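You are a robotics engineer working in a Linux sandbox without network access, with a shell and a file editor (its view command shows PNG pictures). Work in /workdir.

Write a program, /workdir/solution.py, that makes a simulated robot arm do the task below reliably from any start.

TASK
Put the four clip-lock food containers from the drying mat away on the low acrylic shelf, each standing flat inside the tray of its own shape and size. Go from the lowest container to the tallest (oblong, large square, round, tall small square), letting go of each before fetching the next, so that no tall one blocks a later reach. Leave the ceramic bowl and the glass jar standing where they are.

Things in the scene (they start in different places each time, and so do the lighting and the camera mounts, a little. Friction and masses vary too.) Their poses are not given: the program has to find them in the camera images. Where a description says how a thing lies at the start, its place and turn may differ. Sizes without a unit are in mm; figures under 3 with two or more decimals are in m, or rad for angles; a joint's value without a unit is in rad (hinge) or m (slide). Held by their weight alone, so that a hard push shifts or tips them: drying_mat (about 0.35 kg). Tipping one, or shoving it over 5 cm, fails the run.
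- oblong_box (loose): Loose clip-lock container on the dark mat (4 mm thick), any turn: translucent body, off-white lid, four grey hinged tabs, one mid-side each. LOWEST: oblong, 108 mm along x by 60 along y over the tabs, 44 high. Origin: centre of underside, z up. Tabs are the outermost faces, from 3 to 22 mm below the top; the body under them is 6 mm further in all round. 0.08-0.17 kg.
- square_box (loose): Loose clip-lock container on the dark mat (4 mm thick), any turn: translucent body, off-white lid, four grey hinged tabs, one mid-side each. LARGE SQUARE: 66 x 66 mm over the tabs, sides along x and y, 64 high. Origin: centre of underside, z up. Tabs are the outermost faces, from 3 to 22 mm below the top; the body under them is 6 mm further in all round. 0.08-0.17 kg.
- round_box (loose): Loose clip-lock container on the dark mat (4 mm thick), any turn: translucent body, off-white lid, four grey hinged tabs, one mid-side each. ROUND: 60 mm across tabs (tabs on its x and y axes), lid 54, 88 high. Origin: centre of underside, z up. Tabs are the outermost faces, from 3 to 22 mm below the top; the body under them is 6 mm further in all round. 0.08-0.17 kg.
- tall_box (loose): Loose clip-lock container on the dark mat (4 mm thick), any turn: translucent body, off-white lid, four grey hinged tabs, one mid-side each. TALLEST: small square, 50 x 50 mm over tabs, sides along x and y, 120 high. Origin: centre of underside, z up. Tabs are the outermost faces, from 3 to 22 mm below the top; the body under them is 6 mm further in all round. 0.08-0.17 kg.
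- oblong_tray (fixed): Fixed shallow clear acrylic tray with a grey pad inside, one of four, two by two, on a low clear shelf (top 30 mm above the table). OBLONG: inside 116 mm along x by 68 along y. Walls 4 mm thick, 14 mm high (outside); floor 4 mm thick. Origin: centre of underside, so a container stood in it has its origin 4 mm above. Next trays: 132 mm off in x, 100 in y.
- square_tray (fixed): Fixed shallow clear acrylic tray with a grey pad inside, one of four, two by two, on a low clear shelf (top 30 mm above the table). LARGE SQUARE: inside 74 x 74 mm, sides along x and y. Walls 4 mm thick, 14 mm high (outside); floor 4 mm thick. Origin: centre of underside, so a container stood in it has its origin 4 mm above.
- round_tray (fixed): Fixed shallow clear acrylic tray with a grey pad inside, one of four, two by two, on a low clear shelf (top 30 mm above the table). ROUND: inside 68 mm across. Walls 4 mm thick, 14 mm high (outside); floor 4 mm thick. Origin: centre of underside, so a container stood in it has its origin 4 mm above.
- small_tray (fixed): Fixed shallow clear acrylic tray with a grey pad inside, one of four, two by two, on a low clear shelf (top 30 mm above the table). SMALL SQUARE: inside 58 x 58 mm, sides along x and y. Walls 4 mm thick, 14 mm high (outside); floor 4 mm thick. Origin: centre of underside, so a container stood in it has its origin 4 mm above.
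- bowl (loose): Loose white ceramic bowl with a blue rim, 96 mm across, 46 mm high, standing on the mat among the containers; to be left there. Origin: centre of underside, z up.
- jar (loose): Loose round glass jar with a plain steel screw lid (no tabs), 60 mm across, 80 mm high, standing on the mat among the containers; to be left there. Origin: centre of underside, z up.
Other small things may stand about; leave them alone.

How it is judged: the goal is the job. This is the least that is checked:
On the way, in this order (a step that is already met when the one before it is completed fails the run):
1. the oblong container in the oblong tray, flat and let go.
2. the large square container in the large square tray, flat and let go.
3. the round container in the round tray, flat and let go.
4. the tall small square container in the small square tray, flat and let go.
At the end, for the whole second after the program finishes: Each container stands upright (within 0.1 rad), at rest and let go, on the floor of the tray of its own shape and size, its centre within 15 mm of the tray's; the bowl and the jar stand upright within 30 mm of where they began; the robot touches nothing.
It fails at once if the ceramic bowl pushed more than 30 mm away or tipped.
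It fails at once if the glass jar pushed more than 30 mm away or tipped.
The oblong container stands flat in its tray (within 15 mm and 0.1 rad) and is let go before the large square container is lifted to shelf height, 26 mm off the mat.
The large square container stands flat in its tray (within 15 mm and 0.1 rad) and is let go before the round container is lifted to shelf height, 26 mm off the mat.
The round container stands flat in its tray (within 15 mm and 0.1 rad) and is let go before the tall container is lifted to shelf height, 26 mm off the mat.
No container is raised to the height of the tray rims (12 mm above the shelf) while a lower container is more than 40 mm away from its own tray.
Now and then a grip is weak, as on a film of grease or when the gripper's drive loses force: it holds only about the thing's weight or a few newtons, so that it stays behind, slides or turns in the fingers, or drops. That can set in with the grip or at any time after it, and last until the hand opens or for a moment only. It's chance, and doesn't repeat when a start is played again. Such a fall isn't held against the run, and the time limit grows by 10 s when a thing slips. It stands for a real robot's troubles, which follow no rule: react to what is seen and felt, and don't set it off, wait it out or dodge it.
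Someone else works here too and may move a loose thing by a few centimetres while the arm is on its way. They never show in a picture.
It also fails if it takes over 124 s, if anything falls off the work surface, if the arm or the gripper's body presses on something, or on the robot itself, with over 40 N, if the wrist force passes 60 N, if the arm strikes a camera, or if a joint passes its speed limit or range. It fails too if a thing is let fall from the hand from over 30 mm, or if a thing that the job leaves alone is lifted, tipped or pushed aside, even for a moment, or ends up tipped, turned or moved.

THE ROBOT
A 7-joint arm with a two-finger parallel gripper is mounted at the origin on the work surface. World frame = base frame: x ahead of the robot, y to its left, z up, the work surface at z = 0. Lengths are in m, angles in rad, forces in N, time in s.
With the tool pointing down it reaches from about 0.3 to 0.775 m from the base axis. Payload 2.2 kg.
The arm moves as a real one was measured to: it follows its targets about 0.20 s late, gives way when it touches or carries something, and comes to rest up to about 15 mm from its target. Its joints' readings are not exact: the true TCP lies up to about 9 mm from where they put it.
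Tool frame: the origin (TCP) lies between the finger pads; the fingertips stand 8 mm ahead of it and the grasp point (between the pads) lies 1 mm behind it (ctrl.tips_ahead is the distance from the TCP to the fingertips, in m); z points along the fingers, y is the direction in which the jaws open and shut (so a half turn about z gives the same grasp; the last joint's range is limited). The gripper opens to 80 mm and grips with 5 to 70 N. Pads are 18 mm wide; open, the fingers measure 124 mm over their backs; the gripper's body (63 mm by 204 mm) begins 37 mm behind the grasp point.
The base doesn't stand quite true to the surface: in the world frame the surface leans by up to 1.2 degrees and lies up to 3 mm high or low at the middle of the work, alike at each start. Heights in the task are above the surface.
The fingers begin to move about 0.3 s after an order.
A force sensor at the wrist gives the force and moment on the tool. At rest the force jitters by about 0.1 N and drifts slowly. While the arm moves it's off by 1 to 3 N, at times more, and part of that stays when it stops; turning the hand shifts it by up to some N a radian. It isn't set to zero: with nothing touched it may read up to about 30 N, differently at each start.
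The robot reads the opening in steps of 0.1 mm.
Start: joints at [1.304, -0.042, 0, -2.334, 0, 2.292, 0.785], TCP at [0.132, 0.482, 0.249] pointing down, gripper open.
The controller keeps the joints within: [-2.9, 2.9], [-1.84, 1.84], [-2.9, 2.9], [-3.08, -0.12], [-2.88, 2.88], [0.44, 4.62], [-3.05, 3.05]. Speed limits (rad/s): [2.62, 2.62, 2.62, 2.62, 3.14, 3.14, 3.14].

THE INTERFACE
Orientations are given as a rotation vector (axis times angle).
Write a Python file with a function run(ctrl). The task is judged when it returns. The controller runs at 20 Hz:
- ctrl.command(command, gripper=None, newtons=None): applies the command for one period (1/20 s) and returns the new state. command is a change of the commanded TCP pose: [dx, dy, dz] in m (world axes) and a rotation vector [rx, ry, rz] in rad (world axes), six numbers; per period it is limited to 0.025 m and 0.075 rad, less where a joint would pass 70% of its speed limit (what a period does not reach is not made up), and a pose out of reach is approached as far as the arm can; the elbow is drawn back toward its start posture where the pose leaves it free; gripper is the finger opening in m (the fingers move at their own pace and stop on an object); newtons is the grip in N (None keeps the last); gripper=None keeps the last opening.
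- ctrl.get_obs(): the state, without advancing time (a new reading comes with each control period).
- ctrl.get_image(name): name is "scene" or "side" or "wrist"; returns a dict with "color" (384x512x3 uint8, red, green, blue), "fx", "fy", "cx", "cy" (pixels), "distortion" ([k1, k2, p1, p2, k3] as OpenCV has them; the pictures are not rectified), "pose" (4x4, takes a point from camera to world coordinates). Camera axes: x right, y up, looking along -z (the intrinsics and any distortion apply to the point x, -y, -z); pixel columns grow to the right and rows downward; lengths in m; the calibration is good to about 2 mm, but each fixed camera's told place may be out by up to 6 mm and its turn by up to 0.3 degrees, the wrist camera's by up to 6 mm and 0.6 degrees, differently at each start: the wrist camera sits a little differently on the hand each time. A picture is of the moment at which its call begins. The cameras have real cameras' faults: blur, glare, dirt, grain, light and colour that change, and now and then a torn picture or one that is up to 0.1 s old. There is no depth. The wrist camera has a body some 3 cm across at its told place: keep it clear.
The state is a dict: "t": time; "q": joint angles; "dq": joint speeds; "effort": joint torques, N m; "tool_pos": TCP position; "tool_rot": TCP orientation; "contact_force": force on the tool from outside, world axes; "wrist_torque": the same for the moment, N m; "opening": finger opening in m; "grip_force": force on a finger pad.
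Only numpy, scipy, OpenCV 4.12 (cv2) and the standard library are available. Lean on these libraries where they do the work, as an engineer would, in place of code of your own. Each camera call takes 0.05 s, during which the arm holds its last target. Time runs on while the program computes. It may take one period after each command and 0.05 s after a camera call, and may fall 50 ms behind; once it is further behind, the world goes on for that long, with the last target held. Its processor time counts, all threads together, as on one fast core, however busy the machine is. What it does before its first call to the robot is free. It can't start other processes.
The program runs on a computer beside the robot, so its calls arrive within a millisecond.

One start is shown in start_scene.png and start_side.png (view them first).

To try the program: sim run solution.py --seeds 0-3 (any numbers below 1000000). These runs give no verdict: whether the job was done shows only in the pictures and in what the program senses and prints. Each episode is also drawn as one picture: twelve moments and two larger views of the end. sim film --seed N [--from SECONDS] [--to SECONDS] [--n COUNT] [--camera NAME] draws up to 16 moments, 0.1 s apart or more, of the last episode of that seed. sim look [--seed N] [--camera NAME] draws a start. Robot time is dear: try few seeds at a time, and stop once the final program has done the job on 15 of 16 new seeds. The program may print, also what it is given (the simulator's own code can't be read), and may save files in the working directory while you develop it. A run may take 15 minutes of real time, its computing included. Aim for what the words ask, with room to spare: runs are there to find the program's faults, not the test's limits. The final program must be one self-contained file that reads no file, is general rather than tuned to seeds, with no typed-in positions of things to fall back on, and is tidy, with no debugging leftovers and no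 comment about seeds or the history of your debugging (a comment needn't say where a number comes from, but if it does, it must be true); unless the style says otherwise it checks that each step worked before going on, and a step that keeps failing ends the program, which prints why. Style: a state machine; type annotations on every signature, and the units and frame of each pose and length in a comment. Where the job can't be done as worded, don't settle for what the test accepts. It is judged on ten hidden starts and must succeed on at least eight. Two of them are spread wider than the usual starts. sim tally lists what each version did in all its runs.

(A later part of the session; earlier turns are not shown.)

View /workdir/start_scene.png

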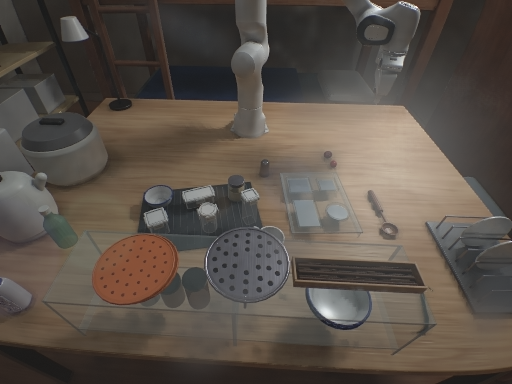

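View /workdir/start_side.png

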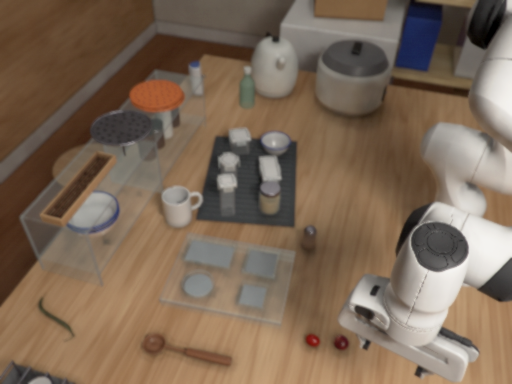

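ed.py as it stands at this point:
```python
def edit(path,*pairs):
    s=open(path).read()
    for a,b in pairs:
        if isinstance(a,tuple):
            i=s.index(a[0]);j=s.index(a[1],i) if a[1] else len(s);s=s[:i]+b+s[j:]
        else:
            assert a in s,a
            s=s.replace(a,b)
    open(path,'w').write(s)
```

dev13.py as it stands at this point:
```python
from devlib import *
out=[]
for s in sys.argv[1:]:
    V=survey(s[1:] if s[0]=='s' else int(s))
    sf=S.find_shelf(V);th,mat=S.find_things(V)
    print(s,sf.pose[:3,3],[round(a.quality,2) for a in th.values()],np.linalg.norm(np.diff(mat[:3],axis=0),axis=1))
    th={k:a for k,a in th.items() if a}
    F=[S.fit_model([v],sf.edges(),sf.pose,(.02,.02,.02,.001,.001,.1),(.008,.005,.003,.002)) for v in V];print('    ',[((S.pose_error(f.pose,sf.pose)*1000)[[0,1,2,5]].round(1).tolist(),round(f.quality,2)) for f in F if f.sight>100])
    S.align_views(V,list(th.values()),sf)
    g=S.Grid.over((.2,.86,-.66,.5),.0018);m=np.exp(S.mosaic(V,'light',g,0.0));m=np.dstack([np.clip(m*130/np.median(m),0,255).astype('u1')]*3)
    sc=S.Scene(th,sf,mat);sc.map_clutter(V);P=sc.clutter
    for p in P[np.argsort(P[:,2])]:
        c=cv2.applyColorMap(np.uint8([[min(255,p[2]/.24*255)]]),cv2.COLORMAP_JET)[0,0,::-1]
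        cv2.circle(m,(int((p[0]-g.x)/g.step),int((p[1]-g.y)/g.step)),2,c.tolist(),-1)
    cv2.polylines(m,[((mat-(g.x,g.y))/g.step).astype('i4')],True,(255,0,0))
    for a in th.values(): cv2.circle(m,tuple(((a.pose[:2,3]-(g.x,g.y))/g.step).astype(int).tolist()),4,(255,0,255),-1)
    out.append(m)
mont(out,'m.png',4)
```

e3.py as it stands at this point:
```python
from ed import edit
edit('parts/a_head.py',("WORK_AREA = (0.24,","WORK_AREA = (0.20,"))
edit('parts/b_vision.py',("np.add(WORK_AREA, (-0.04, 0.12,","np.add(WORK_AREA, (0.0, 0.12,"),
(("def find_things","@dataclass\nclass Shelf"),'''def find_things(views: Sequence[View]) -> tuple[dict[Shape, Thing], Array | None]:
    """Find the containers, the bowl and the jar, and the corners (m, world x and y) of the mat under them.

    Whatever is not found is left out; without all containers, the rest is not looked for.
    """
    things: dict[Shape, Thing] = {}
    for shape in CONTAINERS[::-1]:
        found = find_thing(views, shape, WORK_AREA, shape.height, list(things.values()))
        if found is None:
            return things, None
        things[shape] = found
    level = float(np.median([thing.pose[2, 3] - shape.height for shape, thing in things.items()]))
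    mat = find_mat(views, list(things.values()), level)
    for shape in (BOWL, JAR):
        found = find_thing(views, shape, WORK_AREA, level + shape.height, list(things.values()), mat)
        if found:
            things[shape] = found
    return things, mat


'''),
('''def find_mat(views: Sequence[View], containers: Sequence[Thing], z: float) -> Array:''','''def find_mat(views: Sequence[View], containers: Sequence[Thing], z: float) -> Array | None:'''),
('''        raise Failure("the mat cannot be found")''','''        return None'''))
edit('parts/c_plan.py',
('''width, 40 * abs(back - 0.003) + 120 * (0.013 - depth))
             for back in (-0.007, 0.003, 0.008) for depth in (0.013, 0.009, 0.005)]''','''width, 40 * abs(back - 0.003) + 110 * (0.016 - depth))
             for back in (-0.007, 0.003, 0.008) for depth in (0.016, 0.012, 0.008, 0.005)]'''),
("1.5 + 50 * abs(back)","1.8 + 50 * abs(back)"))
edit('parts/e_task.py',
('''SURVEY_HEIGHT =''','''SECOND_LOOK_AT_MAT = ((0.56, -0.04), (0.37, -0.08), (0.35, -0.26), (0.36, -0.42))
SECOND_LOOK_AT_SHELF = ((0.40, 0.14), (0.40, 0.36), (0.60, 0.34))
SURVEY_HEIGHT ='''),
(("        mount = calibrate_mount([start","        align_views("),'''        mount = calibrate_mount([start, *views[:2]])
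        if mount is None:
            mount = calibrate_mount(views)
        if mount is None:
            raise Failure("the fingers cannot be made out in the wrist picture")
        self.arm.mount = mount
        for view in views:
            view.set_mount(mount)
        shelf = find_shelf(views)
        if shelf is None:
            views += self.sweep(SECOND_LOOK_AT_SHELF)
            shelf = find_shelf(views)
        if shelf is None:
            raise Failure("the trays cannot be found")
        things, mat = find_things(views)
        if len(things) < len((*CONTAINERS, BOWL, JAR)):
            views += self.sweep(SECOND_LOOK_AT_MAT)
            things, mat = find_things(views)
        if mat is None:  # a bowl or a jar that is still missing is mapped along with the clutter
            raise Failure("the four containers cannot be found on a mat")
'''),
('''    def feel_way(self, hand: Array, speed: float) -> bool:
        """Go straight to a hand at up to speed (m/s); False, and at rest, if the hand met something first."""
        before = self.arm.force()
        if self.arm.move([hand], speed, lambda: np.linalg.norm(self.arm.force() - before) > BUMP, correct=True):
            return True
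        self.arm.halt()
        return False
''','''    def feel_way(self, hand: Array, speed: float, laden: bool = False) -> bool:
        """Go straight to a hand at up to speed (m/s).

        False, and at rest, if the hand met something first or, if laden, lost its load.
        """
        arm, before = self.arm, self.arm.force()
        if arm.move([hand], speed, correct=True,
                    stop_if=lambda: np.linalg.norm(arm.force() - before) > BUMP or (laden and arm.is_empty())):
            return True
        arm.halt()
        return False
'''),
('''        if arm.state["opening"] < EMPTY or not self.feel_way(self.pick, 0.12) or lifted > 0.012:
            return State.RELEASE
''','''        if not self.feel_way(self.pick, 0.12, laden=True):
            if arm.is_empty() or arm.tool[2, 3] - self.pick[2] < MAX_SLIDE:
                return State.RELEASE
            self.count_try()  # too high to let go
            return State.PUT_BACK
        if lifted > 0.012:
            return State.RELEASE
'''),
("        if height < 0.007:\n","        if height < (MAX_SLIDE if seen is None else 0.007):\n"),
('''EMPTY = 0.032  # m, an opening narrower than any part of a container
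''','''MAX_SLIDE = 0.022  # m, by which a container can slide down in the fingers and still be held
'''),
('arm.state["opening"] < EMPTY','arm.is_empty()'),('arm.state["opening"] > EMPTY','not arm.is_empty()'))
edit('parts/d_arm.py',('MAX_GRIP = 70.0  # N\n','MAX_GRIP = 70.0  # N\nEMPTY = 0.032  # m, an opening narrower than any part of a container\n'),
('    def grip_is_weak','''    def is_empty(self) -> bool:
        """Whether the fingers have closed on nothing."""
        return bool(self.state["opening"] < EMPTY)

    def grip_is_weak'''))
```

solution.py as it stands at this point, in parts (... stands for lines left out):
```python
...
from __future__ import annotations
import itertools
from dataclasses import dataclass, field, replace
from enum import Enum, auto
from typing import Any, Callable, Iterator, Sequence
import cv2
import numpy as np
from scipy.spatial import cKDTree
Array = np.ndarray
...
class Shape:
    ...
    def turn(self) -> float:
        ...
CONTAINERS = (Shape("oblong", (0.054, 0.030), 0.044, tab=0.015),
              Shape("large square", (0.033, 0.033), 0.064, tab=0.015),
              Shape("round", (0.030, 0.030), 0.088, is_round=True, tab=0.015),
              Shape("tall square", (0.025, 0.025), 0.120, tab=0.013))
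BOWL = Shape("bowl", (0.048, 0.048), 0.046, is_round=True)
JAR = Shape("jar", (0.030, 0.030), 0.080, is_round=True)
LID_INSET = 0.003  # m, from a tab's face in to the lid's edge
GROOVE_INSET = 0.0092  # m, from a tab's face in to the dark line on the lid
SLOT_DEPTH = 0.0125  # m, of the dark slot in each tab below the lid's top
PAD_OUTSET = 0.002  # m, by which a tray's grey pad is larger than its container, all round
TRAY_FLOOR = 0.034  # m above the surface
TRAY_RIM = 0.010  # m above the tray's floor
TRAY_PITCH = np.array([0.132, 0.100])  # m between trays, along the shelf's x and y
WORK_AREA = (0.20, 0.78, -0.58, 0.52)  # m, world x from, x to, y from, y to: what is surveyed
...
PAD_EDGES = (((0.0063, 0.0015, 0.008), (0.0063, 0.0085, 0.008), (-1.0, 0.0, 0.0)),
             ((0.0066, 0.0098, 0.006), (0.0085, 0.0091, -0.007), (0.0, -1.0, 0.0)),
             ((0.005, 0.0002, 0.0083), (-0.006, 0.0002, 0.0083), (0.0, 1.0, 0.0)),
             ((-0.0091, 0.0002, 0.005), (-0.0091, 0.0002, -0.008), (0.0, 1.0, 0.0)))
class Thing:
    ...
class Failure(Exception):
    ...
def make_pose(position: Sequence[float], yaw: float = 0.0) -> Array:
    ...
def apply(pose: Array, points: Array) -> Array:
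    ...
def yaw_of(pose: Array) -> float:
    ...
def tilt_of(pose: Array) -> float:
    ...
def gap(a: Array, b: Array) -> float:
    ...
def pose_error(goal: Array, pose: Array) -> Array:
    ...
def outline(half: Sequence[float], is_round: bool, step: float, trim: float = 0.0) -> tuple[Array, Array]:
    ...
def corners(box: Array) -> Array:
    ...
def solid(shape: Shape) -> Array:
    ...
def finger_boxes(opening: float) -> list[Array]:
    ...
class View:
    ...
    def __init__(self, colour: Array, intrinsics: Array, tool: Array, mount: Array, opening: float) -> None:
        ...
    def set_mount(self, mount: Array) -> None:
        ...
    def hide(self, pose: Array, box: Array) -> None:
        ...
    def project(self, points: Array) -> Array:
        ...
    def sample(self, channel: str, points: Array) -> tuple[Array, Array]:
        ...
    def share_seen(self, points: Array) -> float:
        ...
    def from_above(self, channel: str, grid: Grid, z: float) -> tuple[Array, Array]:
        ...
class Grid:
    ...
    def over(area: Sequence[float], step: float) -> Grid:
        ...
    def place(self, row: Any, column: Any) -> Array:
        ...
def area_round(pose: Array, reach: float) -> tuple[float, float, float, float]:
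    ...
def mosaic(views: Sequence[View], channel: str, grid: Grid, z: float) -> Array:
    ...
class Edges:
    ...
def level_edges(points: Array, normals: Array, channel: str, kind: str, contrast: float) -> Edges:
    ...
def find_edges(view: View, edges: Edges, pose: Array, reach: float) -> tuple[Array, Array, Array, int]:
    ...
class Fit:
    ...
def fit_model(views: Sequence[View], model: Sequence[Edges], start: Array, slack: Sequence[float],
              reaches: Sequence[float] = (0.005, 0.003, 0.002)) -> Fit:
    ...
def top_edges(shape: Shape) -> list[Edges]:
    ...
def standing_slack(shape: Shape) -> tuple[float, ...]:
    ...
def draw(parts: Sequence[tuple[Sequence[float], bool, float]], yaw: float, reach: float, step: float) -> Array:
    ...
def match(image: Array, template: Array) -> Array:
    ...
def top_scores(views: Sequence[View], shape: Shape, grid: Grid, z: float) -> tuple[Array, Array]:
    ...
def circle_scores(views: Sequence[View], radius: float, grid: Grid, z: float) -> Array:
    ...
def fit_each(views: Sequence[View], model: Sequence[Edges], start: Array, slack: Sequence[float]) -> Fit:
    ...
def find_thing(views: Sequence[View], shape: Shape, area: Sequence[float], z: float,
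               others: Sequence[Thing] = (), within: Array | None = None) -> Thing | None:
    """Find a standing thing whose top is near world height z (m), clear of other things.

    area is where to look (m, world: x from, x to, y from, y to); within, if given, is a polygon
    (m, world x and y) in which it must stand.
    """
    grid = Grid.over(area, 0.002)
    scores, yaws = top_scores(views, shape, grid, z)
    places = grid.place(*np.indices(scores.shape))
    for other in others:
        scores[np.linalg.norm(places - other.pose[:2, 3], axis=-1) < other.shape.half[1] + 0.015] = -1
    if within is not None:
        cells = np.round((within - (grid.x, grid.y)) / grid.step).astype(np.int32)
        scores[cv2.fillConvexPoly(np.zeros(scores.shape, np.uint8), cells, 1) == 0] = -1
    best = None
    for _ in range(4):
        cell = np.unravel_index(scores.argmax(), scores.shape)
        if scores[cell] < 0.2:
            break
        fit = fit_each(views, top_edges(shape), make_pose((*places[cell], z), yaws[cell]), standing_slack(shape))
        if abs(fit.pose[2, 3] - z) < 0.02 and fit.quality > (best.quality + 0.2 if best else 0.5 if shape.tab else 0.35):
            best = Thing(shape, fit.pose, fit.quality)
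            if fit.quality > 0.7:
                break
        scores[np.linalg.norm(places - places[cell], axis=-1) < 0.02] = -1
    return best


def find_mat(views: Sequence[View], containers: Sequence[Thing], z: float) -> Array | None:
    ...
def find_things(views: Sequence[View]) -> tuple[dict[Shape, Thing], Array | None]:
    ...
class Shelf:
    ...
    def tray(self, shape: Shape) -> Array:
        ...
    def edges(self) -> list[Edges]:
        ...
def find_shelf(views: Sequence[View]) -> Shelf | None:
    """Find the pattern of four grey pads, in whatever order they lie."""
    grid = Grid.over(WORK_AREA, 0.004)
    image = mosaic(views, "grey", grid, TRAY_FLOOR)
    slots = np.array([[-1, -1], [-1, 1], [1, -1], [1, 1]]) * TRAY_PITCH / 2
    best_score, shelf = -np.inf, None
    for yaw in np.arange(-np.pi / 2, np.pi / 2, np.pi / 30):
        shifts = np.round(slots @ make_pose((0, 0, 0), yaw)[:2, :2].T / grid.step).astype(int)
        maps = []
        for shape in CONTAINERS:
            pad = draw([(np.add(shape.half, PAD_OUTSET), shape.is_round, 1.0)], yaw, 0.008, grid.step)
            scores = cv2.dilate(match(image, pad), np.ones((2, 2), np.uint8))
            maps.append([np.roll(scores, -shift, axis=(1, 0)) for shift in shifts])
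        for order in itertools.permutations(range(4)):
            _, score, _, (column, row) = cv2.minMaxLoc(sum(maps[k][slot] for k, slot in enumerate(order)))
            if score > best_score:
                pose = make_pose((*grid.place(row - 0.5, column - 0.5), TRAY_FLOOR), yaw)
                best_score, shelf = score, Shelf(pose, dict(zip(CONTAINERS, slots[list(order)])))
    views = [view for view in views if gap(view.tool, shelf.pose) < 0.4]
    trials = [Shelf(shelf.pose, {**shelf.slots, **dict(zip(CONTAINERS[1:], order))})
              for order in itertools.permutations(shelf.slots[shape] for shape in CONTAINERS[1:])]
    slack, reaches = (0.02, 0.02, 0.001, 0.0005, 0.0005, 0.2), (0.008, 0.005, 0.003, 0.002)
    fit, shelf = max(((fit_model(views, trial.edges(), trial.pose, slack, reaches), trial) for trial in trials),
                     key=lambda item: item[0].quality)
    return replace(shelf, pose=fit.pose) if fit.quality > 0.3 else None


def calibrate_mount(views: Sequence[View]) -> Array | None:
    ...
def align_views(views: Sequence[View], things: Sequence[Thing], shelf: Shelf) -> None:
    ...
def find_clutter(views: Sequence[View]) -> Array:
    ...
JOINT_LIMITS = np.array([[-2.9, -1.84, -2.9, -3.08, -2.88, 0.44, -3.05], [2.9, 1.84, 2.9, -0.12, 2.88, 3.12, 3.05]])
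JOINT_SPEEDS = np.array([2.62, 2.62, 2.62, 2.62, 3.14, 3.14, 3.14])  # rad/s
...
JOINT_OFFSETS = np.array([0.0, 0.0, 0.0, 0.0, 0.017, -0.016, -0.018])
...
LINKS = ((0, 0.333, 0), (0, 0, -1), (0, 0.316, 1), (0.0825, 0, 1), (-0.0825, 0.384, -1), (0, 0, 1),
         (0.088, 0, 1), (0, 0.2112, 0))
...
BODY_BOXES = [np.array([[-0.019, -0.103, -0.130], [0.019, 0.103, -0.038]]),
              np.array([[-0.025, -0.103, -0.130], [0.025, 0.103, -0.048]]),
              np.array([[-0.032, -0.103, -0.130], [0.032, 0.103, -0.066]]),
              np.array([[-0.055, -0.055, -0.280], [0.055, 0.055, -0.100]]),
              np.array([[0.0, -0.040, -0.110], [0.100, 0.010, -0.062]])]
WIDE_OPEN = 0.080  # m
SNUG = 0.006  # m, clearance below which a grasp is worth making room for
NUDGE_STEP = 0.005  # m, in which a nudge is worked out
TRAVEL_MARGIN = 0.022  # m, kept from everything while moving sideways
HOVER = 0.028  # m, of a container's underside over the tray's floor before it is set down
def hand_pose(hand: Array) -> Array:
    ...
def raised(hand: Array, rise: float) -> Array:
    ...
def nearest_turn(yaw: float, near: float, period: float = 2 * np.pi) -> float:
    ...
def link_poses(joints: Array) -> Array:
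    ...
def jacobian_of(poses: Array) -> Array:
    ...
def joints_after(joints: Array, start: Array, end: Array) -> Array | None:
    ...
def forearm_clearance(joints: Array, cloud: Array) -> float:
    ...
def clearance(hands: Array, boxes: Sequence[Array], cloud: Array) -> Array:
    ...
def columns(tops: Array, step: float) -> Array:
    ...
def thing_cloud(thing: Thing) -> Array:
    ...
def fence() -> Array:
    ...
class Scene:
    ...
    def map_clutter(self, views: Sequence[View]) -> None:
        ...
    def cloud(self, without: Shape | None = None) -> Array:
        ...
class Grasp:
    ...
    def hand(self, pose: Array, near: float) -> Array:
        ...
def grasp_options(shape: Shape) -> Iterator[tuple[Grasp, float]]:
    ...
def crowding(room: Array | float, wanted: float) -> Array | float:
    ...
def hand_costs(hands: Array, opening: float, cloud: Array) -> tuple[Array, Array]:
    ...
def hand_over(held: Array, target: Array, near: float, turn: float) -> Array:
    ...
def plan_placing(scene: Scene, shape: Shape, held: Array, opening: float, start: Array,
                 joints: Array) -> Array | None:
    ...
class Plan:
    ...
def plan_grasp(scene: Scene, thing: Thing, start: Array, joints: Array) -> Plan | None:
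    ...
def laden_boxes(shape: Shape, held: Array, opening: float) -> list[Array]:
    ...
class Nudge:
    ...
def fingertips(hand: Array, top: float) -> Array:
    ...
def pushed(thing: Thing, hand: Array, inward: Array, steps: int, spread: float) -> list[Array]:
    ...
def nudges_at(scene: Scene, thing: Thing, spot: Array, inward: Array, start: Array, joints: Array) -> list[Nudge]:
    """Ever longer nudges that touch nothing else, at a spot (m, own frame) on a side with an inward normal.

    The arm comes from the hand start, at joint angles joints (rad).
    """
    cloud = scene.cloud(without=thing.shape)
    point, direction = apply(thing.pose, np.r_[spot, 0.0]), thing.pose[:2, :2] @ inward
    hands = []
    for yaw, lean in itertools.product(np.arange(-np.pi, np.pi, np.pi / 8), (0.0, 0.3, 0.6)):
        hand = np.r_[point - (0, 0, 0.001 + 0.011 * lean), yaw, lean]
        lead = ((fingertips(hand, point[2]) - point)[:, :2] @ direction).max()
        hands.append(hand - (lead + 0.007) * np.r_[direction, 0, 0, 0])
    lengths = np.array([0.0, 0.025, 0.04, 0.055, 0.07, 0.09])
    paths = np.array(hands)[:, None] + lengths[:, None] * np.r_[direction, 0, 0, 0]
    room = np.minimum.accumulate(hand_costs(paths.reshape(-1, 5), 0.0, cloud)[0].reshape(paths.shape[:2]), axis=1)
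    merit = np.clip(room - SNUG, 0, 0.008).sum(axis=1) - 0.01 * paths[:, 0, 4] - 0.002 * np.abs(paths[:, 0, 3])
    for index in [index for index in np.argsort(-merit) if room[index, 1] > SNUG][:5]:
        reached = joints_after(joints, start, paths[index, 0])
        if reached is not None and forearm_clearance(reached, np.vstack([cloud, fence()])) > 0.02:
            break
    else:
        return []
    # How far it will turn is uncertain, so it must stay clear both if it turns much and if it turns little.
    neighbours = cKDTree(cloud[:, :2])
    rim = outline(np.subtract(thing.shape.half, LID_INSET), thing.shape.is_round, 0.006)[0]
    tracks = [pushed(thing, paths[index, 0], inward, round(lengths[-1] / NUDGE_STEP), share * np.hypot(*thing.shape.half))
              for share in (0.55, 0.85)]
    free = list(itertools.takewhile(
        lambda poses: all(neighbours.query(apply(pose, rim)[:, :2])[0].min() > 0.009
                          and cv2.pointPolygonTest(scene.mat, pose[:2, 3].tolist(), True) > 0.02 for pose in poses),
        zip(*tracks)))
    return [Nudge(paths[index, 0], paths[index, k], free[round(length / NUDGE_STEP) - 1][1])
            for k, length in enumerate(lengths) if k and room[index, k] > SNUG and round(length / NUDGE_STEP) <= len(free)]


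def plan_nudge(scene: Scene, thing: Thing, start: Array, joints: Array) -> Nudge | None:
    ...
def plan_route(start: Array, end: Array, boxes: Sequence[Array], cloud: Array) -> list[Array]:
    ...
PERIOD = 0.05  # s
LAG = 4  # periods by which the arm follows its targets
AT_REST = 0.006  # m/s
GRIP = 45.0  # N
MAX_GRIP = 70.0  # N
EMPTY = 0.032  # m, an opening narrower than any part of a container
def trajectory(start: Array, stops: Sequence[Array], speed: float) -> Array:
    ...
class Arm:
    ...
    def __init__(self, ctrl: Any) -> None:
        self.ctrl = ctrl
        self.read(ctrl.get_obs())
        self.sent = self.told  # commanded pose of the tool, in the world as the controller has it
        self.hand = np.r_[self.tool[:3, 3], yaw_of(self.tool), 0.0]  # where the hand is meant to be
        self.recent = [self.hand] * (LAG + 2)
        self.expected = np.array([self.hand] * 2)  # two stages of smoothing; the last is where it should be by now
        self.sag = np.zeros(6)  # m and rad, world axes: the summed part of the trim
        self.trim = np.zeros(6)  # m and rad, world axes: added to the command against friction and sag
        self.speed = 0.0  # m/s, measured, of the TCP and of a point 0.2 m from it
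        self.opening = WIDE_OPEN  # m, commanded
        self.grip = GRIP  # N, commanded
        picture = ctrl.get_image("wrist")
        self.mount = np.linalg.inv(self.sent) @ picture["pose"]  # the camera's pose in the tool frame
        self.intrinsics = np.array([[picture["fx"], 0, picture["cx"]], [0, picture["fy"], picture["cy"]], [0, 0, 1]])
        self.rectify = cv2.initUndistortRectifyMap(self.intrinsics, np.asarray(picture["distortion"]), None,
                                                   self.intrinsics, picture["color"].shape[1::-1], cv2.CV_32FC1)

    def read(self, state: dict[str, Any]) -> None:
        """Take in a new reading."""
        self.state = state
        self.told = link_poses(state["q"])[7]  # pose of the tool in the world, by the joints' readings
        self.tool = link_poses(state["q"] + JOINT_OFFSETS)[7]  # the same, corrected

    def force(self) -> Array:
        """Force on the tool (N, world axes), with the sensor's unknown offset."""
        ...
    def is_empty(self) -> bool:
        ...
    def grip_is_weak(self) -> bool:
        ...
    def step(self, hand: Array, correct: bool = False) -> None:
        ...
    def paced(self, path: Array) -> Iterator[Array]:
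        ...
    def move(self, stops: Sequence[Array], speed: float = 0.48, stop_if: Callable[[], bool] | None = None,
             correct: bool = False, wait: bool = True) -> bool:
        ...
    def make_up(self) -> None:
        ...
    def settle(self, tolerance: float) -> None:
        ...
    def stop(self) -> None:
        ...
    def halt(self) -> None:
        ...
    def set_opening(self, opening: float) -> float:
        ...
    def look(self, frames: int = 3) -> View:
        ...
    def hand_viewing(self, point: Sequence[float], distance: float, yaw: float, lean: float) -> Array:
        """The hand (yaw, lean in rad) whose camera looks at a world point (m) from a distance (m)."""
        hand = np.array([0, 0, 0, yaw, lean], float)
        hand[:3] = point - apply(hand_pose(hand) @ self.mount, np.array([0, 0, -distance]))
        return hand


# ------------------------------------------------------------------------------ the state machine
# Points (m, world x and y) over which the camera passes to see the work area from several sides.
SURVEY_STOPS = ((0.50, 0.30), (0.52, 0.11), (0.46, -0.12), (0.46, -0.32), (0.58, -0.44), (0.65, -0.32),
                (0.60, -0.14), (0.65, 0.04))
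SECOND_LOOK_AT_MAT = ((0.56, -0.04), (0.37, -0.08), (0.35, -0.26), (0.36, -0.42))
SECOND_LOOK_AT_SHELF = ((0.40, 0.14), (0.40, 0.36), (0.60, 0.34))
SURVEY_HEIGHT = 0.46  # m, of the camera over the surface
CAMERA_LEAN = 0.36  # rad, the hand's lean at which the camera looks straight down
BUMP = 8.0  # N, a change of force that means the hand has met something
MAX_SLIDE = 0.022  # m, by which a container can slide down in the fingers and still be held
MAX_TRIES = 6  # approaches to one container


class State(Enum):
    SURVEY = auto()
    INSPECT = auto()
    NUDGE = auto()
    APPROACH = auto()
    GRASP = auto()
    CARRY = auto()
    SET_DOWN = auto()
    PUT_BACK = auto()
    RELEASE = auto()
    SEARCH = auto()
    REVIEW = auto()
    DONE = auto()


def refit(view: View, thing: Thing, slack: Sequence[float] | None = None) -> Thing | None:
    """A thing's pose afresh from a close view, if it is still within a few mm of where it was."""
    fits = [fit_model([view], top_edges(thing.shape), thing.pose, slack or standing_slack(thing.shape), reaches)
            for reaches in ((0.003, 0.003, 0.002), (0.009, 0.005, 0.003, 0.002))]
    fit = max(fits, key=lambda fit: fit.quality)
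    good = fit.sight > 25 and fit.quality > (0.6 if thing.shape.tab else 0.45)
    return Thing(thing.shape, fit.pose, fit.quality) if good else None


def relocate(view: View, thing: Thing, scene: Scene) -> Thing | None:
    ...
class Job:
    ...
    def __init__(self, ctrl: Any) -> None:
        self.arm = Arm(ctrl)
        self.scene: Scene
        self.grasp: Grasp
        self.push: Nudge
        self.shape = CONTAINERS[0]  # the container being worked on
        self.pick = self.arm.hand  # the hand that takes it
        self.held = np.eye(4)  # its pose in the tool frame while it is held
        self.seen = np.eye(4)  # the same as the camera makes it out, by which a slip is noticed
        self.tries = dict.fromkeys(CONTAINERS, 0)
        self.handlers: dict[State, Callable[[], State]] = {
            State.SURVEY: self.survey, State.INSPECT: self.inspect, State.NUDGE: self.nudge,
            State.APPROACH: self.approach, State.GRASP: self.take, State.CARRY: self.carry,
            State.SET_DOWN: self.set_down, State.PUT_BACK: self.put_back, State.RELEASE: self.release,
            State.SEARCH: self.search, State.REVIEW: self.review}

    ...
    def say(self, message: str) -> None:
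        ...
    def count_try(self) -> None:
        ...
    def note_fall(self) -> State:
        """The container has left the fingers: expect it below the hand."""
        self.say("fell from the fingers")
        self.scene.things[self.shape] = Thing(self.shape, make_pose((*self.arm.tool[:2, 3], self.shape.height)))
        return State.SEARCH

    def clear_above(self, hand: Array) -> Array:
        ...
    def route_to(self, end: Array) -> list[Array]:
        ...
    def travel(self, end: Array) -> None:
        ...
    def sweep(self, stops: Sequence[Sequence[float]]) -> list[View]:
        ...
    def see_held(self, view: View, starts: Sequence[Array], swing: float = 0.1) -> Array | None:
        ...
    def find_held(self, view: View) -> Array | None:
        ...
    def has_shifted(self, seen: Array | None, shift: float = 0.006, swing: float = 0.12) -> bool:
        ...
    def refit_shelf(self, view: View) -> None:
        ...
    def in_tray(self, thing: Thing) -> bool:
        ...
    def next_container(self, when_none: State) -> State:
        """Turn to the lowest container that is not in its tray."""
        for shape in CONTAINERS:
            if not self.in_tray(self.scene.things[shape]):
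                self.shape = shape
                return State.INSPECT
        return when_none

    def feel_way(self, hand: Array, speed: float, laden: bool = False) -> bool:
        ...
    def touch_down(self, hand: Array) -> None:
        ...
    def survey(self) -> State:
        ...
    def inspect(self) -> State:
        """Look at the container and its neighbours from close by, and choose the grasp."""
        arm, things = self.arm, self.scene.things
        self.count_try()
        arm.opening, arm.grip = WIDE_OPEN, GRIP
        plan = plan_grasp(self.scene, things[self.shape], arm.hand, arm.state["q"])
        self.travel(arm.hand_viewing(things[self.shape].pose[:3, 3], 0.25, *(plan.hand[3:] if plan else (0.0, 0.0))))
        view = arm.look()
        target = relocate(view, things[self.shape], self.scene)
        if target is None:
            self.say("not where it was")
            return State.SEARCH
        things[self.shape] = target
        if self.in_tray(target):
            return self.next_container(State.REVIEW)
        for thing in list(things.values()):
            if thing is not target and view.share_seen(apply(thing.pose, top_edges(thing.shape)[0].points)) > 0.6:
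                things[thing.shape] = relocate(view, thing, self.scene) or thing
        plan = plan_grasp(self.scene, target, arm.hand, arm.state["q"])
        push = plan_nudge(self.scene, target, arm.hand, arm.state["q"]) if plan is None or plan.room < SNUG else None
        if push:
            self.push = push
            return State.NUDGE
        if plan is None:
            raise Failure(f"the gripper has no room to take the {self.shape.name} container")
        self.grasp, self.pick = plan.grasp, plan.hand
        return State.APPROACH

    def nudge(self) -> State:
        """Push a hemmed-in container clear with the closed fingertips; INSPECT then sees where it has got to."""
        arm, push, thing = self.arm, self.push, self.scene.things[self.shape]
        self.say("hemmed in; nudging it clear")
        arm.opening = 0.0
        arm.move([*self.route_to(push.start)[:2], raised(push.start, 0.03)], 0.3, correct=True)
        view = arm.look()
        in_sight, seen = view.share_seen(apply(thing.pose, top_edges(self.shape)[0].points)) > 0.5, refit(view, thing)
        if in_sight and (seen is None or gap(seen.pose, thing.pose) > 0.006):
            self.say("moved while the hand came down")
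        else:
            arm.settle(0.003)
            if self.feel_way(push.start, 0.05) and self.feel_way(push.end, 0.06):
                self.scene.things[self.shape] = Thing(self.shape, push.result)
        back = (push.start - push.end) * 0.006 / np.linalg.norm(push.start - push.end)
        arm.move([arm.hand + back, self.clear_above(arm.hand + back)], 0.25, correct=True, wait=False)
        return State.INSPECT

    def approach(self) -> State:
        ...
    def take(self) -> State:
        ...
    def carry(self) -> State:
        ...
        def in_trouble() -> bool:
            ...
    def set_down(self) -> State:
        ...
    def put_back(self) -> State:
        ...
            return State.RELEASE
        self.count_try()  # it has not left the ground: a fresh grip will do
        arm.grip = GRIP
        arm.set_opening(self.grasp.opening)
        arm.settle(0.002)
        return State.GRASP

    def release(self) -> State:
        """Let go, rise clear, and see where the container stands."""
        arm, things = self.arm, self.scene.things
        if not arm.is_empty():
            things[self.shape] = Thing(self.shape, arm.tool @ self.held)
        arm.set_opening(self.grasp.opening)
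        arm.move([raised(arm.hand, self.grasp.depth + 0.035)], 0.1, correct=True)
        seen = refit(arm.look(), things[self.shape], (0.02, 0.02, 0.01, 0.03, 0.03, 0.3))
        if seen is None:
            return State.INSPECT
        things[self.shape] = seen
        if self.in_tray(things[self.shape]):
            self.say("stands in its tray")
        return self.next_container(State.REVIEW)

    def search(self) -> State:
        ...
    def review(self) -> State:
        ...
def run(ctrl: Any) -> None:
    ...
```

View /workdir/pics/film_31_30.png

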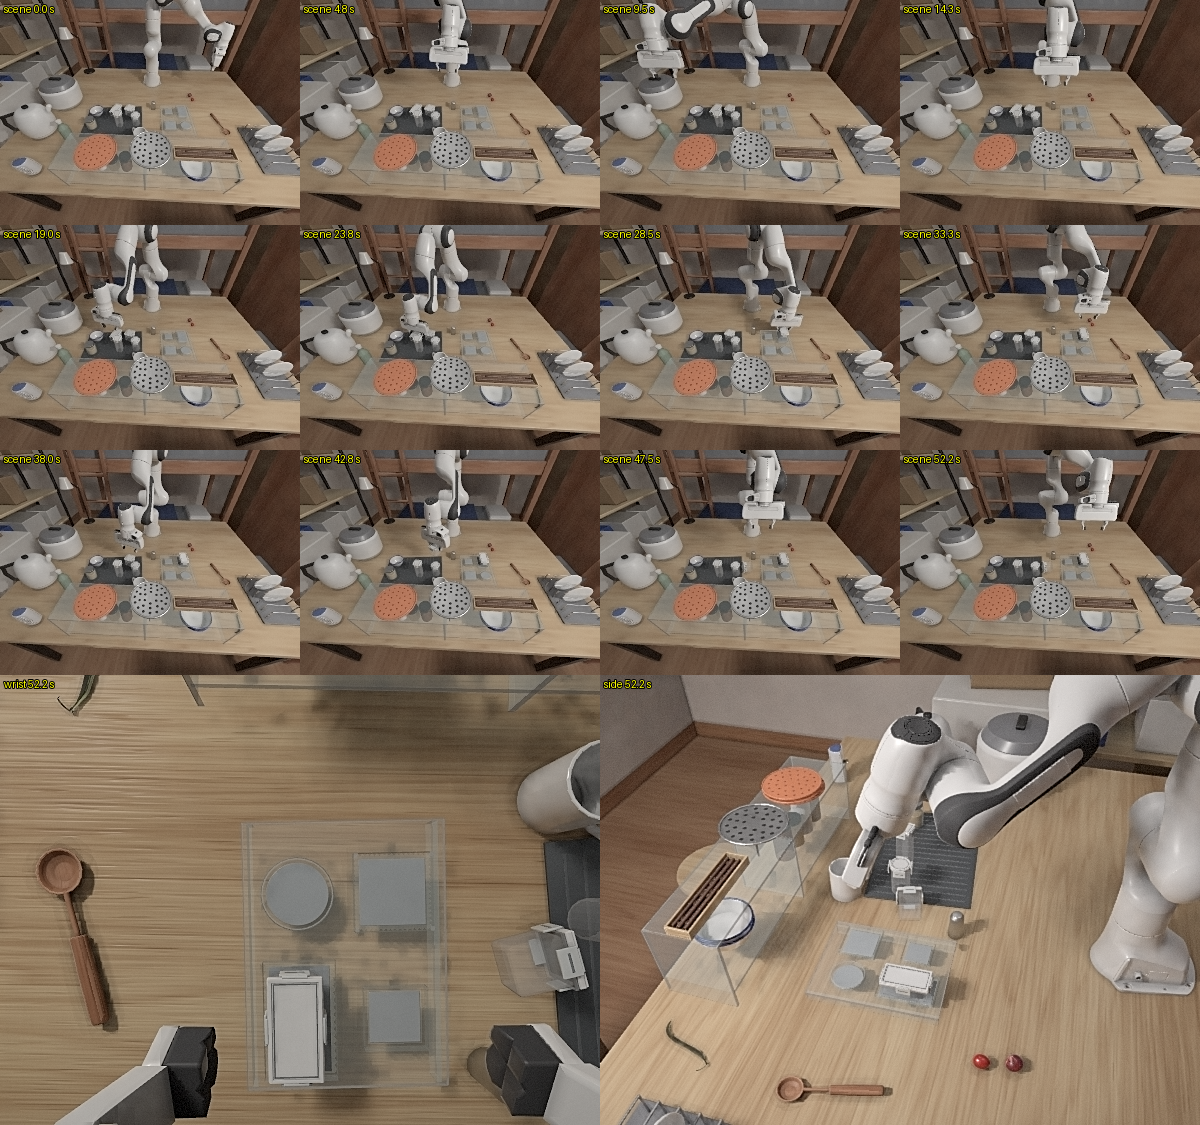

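```bash
cd /workdir && cat devlib.py | head -40; cat > dev32.py <<'E'
from devlib import *
sh={s.name:s for s in (*S.CONTAINERS,S.BOWL,S.JAR)}
for s in (0,1,2,3,20,21,30,31,32,33):
    L=run(s);th={sh[n]:S.Thing(sh[n],p) for n,p in L['scene0'][0]};sc=S.Scene(th,None,None);o=[]
    for lk in L['looks']:
        if lk[0]!='inspect': continue
        v=lv(lk)
        for k in (S.BOWL,S.JAR):
            t=th[k]
            if v.share_seen(S.apply(t.pose,S.top_edges(k)[0].points))>.6:
                a=S.refit(v,t);r=S.relocate(v,t,sc);o.append(f"{k.name[0]}{'' if a else '*'}:"+('None' if r is None else f'{S.gap(r.pose,t.pose)*1e3:.0f}/{r.quality:.2f}'))
    print(s,' '.join(o))
E
python3 dev32.py
```

```text
import pickle,numpy as np,cv2,time,sys,types
from mont import mont
np.set_printoptions(precision=4,suppress=True,linewidth=170)
import glob
src=''.join(open(f).read() for f in sorted(glob.glob('parts/*.py')))
S=types.ModuleType('S');sys.modules['S']=S;open('/tmp/all.py','w').write(src);exec(compile(src,'/tmp/all.py','exec'),S.__dict__)
from scipy.spatial.transform import Rotation as R
def TT(o):
    T=np.eye(4);T[:3,:3]=R.from_rotvec(o['tool_rot']).as_matrix();T[:3,3]=o['tool_pos'];return T
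def mkview(r,mount=None):
    n,o,im=r;K=np.array([[im['fx'],0,im['cx']],[0,im['fy'],im['cy']],[0,0,1]])
    c=cv2.undistort(im['color'],K,im['distortion']);T=TT(o)
    v=S.View(c,K,T,np.linalg.inv(T)@im['pose'] if mount is None else mount,o['opening']);v.told=np.linalg.inv(T)@im['pose'];return v
def views(s):
    rec,log=pickle.load(open(f'data/s{s}.pk','rb'));return [mkview(r) for r in rec[3:15:2]]
def over(v,items,sc=1):
    im=cv2.resize(v.colour,None,fx=sc,fy=sc,interpolation=cv2.INTER_CUBIC)
    for model,pose in items:
        for e in model:
            for p in v.project(S.apply(pose,e.points)):
                if np.abs(p).max()<3000: cv2.circle(im,tuple(np.round((p+.5)*sc-.5).astype(int).tolist()),0 if sc==1 else 1,(255,0,0),-1)
    return im
def run(s): return pickle.load(open(f'data/run_{s}.pk','rb'))
def lv(l,mount=None):
    return S.View(l[2],l[3],l[4],l[5] if mount is None else mount,l[6])
def clutter_pic(L):
    M=L['looks'][-1][5];V=[lv(l,M) for l in L['looks'] if l[0]=='survey'][1:];P=L['scene0'][3]
    g=S.Grid.over((.2,.86,-.66,.5),.0018);m=np.exp(S.mosaic(V,'light',g,0.0));m=np.dstack([np.clip(m*.9,0,255).astype('u1')]*3)
    for p in P[np.argsort(P[:,2])]:
        c=cv2.applyColorMap(np.uint8([[min(255,p[2]/.24*255)]]),cv2.COLORMAP_JET)[0,0,::-1]
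        cv2.circle(m,(int((p[0]-g.x)/g.step),int((p[1]-g.y)/g.step)),2,c.tolist(),-1)
    return m
DQ=np.array([0,0,0,0,.017,-.016,-.018])
def fix(q): return S.link_poses(np.array(q)+DQ)[7]
def run(s):
    L=pickle.load(open(f'data/run_{s}.pk','rb'));ts=np.array([x[3]['t'] for x in L['steps']])
    L['looks']=[l[:4]+(fix(L['steps'][max(np.searchsorted(ts,l[1]+1e-6)-1,0)][3]['q']),)+l[5:] for l in L['looks']] if not L.get('fixed') else L['looks']
    return L
def views(s):
    rec,log=pickle.load(open(f'data/s{s}.pk','rb'));V=[mkview(r) for r in rec[3:15:2]]
0 j:1/0.53 j:1/0.73
1 b:1/0.63 b:2/0.56 b:4/1.00 j:3/0.78
2 j*:4/0.57 j:4/0.53 j:2/0.73 b:1/0.96 j:4/0.74
3 b:3/0.93 b:4/0.74 b:3/0.74 b:3/0.78
20 b:1/0.97 j:4/0.67 j:1/0.48
21 b:1/0.93 b:2/0.96
30 b:3/0.86 b:3/0.92
31 j:3/0.50 j:2/0.48 j*:2/0.55
32 j:2/0.57 j:4/0.78 b:2/0.63 b:1/0.67 j:5/0.75 j:1/0.72
33 b:2/1.00
```

```bash
cd /workdir && cat > e4.py <<'E'
from ed import edit
edit('parts/e_task.py',
('''            if thing is not target and view.share_seen(apply(thing.pose, top_edges(thing.shape)[0].points)) > 0.6:
                things[thing.shape] = relocate(view, thing, self.scene) or thing
''','''            seen = relocate(view, thing, self.scene) if thing is not target and in_sight(view, thing) else None
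            if seen and (seen.quality > 0.6 or gap(seen.pose, thing.pose) < 0.012):
                things[thing.shape] = seen
'''),
('def refit(view','''def in_sight(view: View, thing: Thing) -> bool:
    """Whether most of a thing's top should show in a view."""
    return view.share_seen(apply(thing.pose, top_edges(thing.shape)[0].points)) > 0.6


def refit(view'''),
('''        in_sight, seen = view.share_seen(apply(thing.pose, top_edges(self.shape)[0].points)) > 0.5, refit(view, thing)
        if in_sight and''','''        seen = refit(view, thing)
        if in_sight(view, thing) and'''),
('''        self.tries = dict.fromkeys(CONTAINERS, 0)
''','''        self.tries = dict.fromkeys(CONTAINERS, 0)
        self.unreviewed = list(CONTAINERS)
'''),
('''        for shape in CONTAINERS:
            self.shape, seen = shape, relocate(view, things[shape], self.scene)
            if seen is None:
                return State.SEARCH
            if gap(seen.pose, things[shape].pose) > 0.012:
                things[shape] = seen
''','''        while self.unreviewed:
            self.shape = self.unreviewed.pop(0)
            seen = relocate(view, things[self.shape], self.scene)
            if seen is None:
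                return State.SEARCH
            if gap(seen.pose, things[self.shape].pose) > 0.012:
                things[self.shape] = seen
'''),
('''expect it below the hand."""
        self.say("fell from the fingers")
        self.scene.things[self.shape] = Thing(self.shape, make_pose((*self.arm.tool[:2, 3], self.shape.height)))
''','''expect it below the place where it was last held."""
        self.say("fell from the fingers")
        self.scene.things[self.shape] = Thing(self.shape, make_pose((*self.arm.last_hold[:2], self.shape.height)))
'''),
('''    def release(self) -> State:
        """Let go, rise clear, and see where the container stands."""
        arm, things = self.arm, self.scene.things
''','''    def release(self) -> State:
        """Let go, rise clear, and see where the container stands."""
        arm, things = self.arm, self.scene.things
'''),
('''        self.scene: Scene
        self.grasp: Grasp
        self.push: Nudge
''','''        self.scene: Scene  # set by SURVEY
        self.grasp: Grasp  # set by INSPECT, for APPROACH
        self.push: Nudge  # set by INSPECT, for NUDGE
'''),
('''# Points (m, world x and y) over which the camera passes to see the work area from several sides.
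''','''# Points (m, world x and y) over which the camera passes to see the work area from several sides,
# and more of them for when something is missing from those pictures.
'''),
('''class State(Enum):
''','''class State(Enum):
    """The steps of the job; Job has a method for each."""
'''))
edit('parts/d_arm.py',
('''        self.tool = link_poses(state["q"] + JOINT_OFFSETS)[7]  # the same, corrected
''','''        self.tool = link_poses(state["q"] + JOINT_OFFSETS)[7]  # the same, corrected
        if state["grip_force"] > 1.0 and not self.is_empty():
            self.last_hold = self.tool[:3, 3]
'''),
('''        self.ctrl = ctrl
''','''        self.ctrl = ctrl
        self.last_hold = np.zeros(3)  # m, world: where the TCP was when the fingers last held something
'''))
E
python3 e4.py; cat parts/*.py > solution.py; awk 'length>120{print FILENAME":"FNR": "$0}' parts/*.py; python3 -m pyflakes solution.py 2>&1 | head; for w in $(grep -oE '^[A-Z_]+ =' solution.py | tr -d ' ='; grep -oE 'def [a-z_]+' solution.py | cut -c5-); do [ $(grep -cw $w solution.py) -lt 2 ] && echo unused $w; done; wc -l solution.py
```

```text
parts/b_vision.py:139:         deeper = np.concatenate([before[:, :1].repeat(2 * side, axis=1), before[:, :-2 * side]], axis=1)[:, :2 * count + 1]
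parts/b_vision.py:307:         if abs(fit.pose[2, 3] - z) < 0.02 and fit.quality > (best.quality + 0.2 if best else 0.5 if shape.tab else 0.35):
parts/b_vision.py:328:         votes += seen * (np.abs(image[..., 0] - red) < 0.5) * (np.abs(image[..., 0] - image[..., 1] - red + blue) < 0.15)
parts/c_plan.py:50:         pose = pose @ np.array([[c, -s, 0, a], [s * ca, c * ca, -sa, -d * sa], [s * sa, c * sa, ca, d * ca], [0, 0, 0, 1]])
parts/c_plan.py:145:         points = points[(cKDTree(points).query_ball_point(points, 0.025, return_length=True) >= 15) | (points[:, 2] < 0.11)]
parts/c_plan.py:250:     costs = np.array(costs) + crowded + crowding(own, 0.008) + 0.15 * (np.abs(hands[:, 3] - start[3]) + np.abs(hands[:, 3]))
parts/c_plan.py:336:     tracks = [pushed(thing, paths[index, 0], inward, round(lengths[-1] / NUDGE_STEP), share * np.hypot(*thing.shape.half))
parts/c_plan.py:343:             for k, length in enumerate(lengths) if k and room[index, k] > SNUG and round(length / NUDGE_STEP) <= len(free)]
unused run
1611 solution.py
```

```bash
cd /workdir && cat > e5.py <<'E'
from ed import edit
edit('parts/b_vision.py',
('''        deeper = np.concatenate([before[:, :1].repeat(2 * side, axis=1), before[:, :-2 * side]], axis=1)[:, :2 * count + 1]
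''','''        deeper = before[:, np.maximum(np.arange(2 * count + 1) - 2 * side, 0)]
'''),
('''        if abs(fit.pose[2, 3] - z) < 0.02 and fit.quality > (best.quality + 0.2 if best else 0.5 if shape.tab else 0.35):
            best = Thing(shape, fit.pose, fit.quality)
''','''        if abs(fit.pose[2, 3] - z) < 0.02 and fit.quality > needed:
            best, needed = Thing(shape, fit.pose, fit.quality), fit.quality + 0.2
'''),
('''    best = None
    for _ in range(4):''','''    best, needed = None, 0.5 if shape.tab else 0.35
    for _ in range(4):'''),
('''        votes += seen * (np.abs(image[..., 0] - red) < 0.5) * (np.abs(image[..., 0] - image[..., 1] - red + blue) < 0.15)
''','''        image = image - (red, blue)
        votes += seen * (np.abs(image[..., 0]) < 0.5) * (np.abs(image[..., 0] - image[..., 1]) < 0.15)
'''))
edit('parts/c_plan.py',
('''        pose = pose @ np.array([[c, -s, 0, a], [s * ca, c * ca, -sa, -d * sa], [s * sa, c * sa, ca, d * ca], [0, 0, 0, 1]])
''','''        pose = pose @ np.array([[c, -s, 0, a], [s * ca, c * ca, -sa, -d * sa],
                                [s * sa, c * sa, ca, d * ca], [0, 0, 0, 1]])
'''),
('''        points = points[(cKDTree(points).query_ball_point(points, 0.025, return_length=True) >= 15) | (points[:, 2] < 0.11)]
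''','''        group = cKDTree(points).query_ball_point(points, 0.025, return_length=True)
        points = points[(group >= 15) | (points[:, 2] < 0.11)]
'''),
('''    costs = np.array(costs) + crowded + crowding(own, 0.008) + 0.15 * (np.abs(hands[:, 3] - start[3]) + np.abs(hands[:, 3]))
''','''    turning = np.abs(hands[:, 3] - start[3]) + np.abs(hands[:, 3])
    costs = np.array(costs) + crowded + crowding(own, 0.008) + 0.15 * turning
'''),
('''    lengths = np.array([0.0, 0.025, 0.04, 0.055, 0.07, 0.09])
    paths = np.array(hands)[:, None] + lengths[:, None] * np.r_[direction, 0, 0, 0]
''','''    steps = np.array([0, 5, 8, 11, 14, 18])
    paths = np.array(hands)[:, None] + NUDGE_STEP * steps[:, None] * np.r_[direction, 0, 0, 0]
'''),
('''inward, round(lengths[-1] / NUDGE_STEP), share''','''inward, steps[-1], share'''),
('''    return [Nudge(paths[index, 0], paths[index, k], free[round(length / NUDGE_STEP) - 1][1])
            for k, length in enumerate(lengths) if k and room[index, k] > SNUG and round(length / NUDGE_STEP) <= len(free)]
''','''    return [Nudge(paths[index, 0], end, free[count - 1][1])
            for count, end, least in zip(steps, paths[index], room[index]) if 0 < count <= len(free) and least > SNUG]
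'''),
('''    grasp: Grasp
    hand: Array
''','''    grasp: Grasp
    hand: Array  # that takes the container
'''))
E
python3 e5.py; cat parts/*.py > solution.py; awk 'length>120' solution.py; python3 dev22.py | tail -2; python3 dev13.py 0 9 21 32 | grep -v '^  '
cat > val.sh <<'E'
#!/bin/bash
cd /workdir; for s in "$@"; do echo $s; done | xargs -P 4 -I{} sh -c 'sim run solution.py --seeds {} > tmp/val_{}.txt 2>&1'
for s in "$@"; do grep -v -e '^1 run' -e 'printed:' tmp/val_$s.txt; done
E
chmod +x val.sh; ./val.sh 100 101 102 103
```

```text
nudges 38.0
fail [5 0 1 0] <4 [0 1 0 0] <6 [0 1 0 0] <10 [33  6  1  0] t 1.0871572606444446 1.7259353540000006
0 [0.4707 0.326  0.0365] [0.99, 0.9, 1.0, 1.0, 0.9, 0.65] [0.3919 0.2724]
9 [0.576  0.2879 0.0347] [1.0, 0.86, 1.0, 0.99, 1.0, 0.57] [0.395  0.2772]
21 [0.5342 0.3268 0.0345] [1.0, 0.84, 1.0, 0.99, 0.78, 0.46] [0.3931 0.2732]
32 [0.6152 0.1194 0.0332] [1.0, 0.84, 1.0, 1.0, 0.74, 0.58] [0.2747 0.3945]
seed 100: ran (86.95 s, 1.95 s of it while the program computed)
  peaks (forces smoothed over 0.04 s; joint_speed as a share of its limit): {'wrist_N': 6.15, 'joint_speed': 0.45}
      34.4 s  oblong container: stands in its tray
      51.8 s  large square container: stands in its tray
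      68.3 s  round container: stands in its tray
      83.8 s  tall square container: stands in its tray
    Done: all four containers stand in their trays.
seed 100 drawn, picture: /workdir/pics/film_36_100.png
seed 101: ran (81.95 s, 2.05 s of it while the program computed)
  peaks (forces smoothed over 0.04 s; joint_speed as a share of its limit): {'wrist_N': 5.04, 'joint_speed': 0.54}
      32.7 s  oblong container: stands in its tray
      39.3 s  large square container: slips as it is lifted
      47.3 s  large square container: stands in its tray
      63.6 s  round container: stands in its tray
      78.7 s  tall square container: stands in its tray
    Done: all four containers stand in their trays.
seed 101 drawn, picture: /workdir/pics/film_35_101.png
seed 102: ran (84.05 s, 1.95 s of it while the program computed)
  peaks (forces smoothed over 0.04 s; joint_speed as a share of its limit): {'wrist_N': 6.14, 'joint_speed': 0.53}
      32.0 s  oblong container: stands in its tray
      39.5 s  large square container: slips as it is lifted
      41.5 s  large square container: slips as it is lifted
      50.7 s  large square container: stands in its tray
      65.3 s  round container: stands in its tray
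      80.9 s  tall square container: stands in its tray
    Done: all four containers stand in their trays.
seed 102 drawn, picture: /workdir/pics/film_33_102.png
seed 103: ran (81.72 s, 2.17 s of it while the program computed)
  peaks (forces smoothed over 0.04 s; joint_speed as a share of its limit): {'wrist_N': 7.07, 'joint_speed': 0.45}
      31.7 s  oblong container: stands in its tray
      47.8 s  large square container: stands in its tray
      63.2 s  round container: stands in its tray
      76.8 s  tall square container: stands in its tray
    Done: all four containers stand in their trays.
seed 103 drawn, picture: /workdir/pics/film_34_103.png
```

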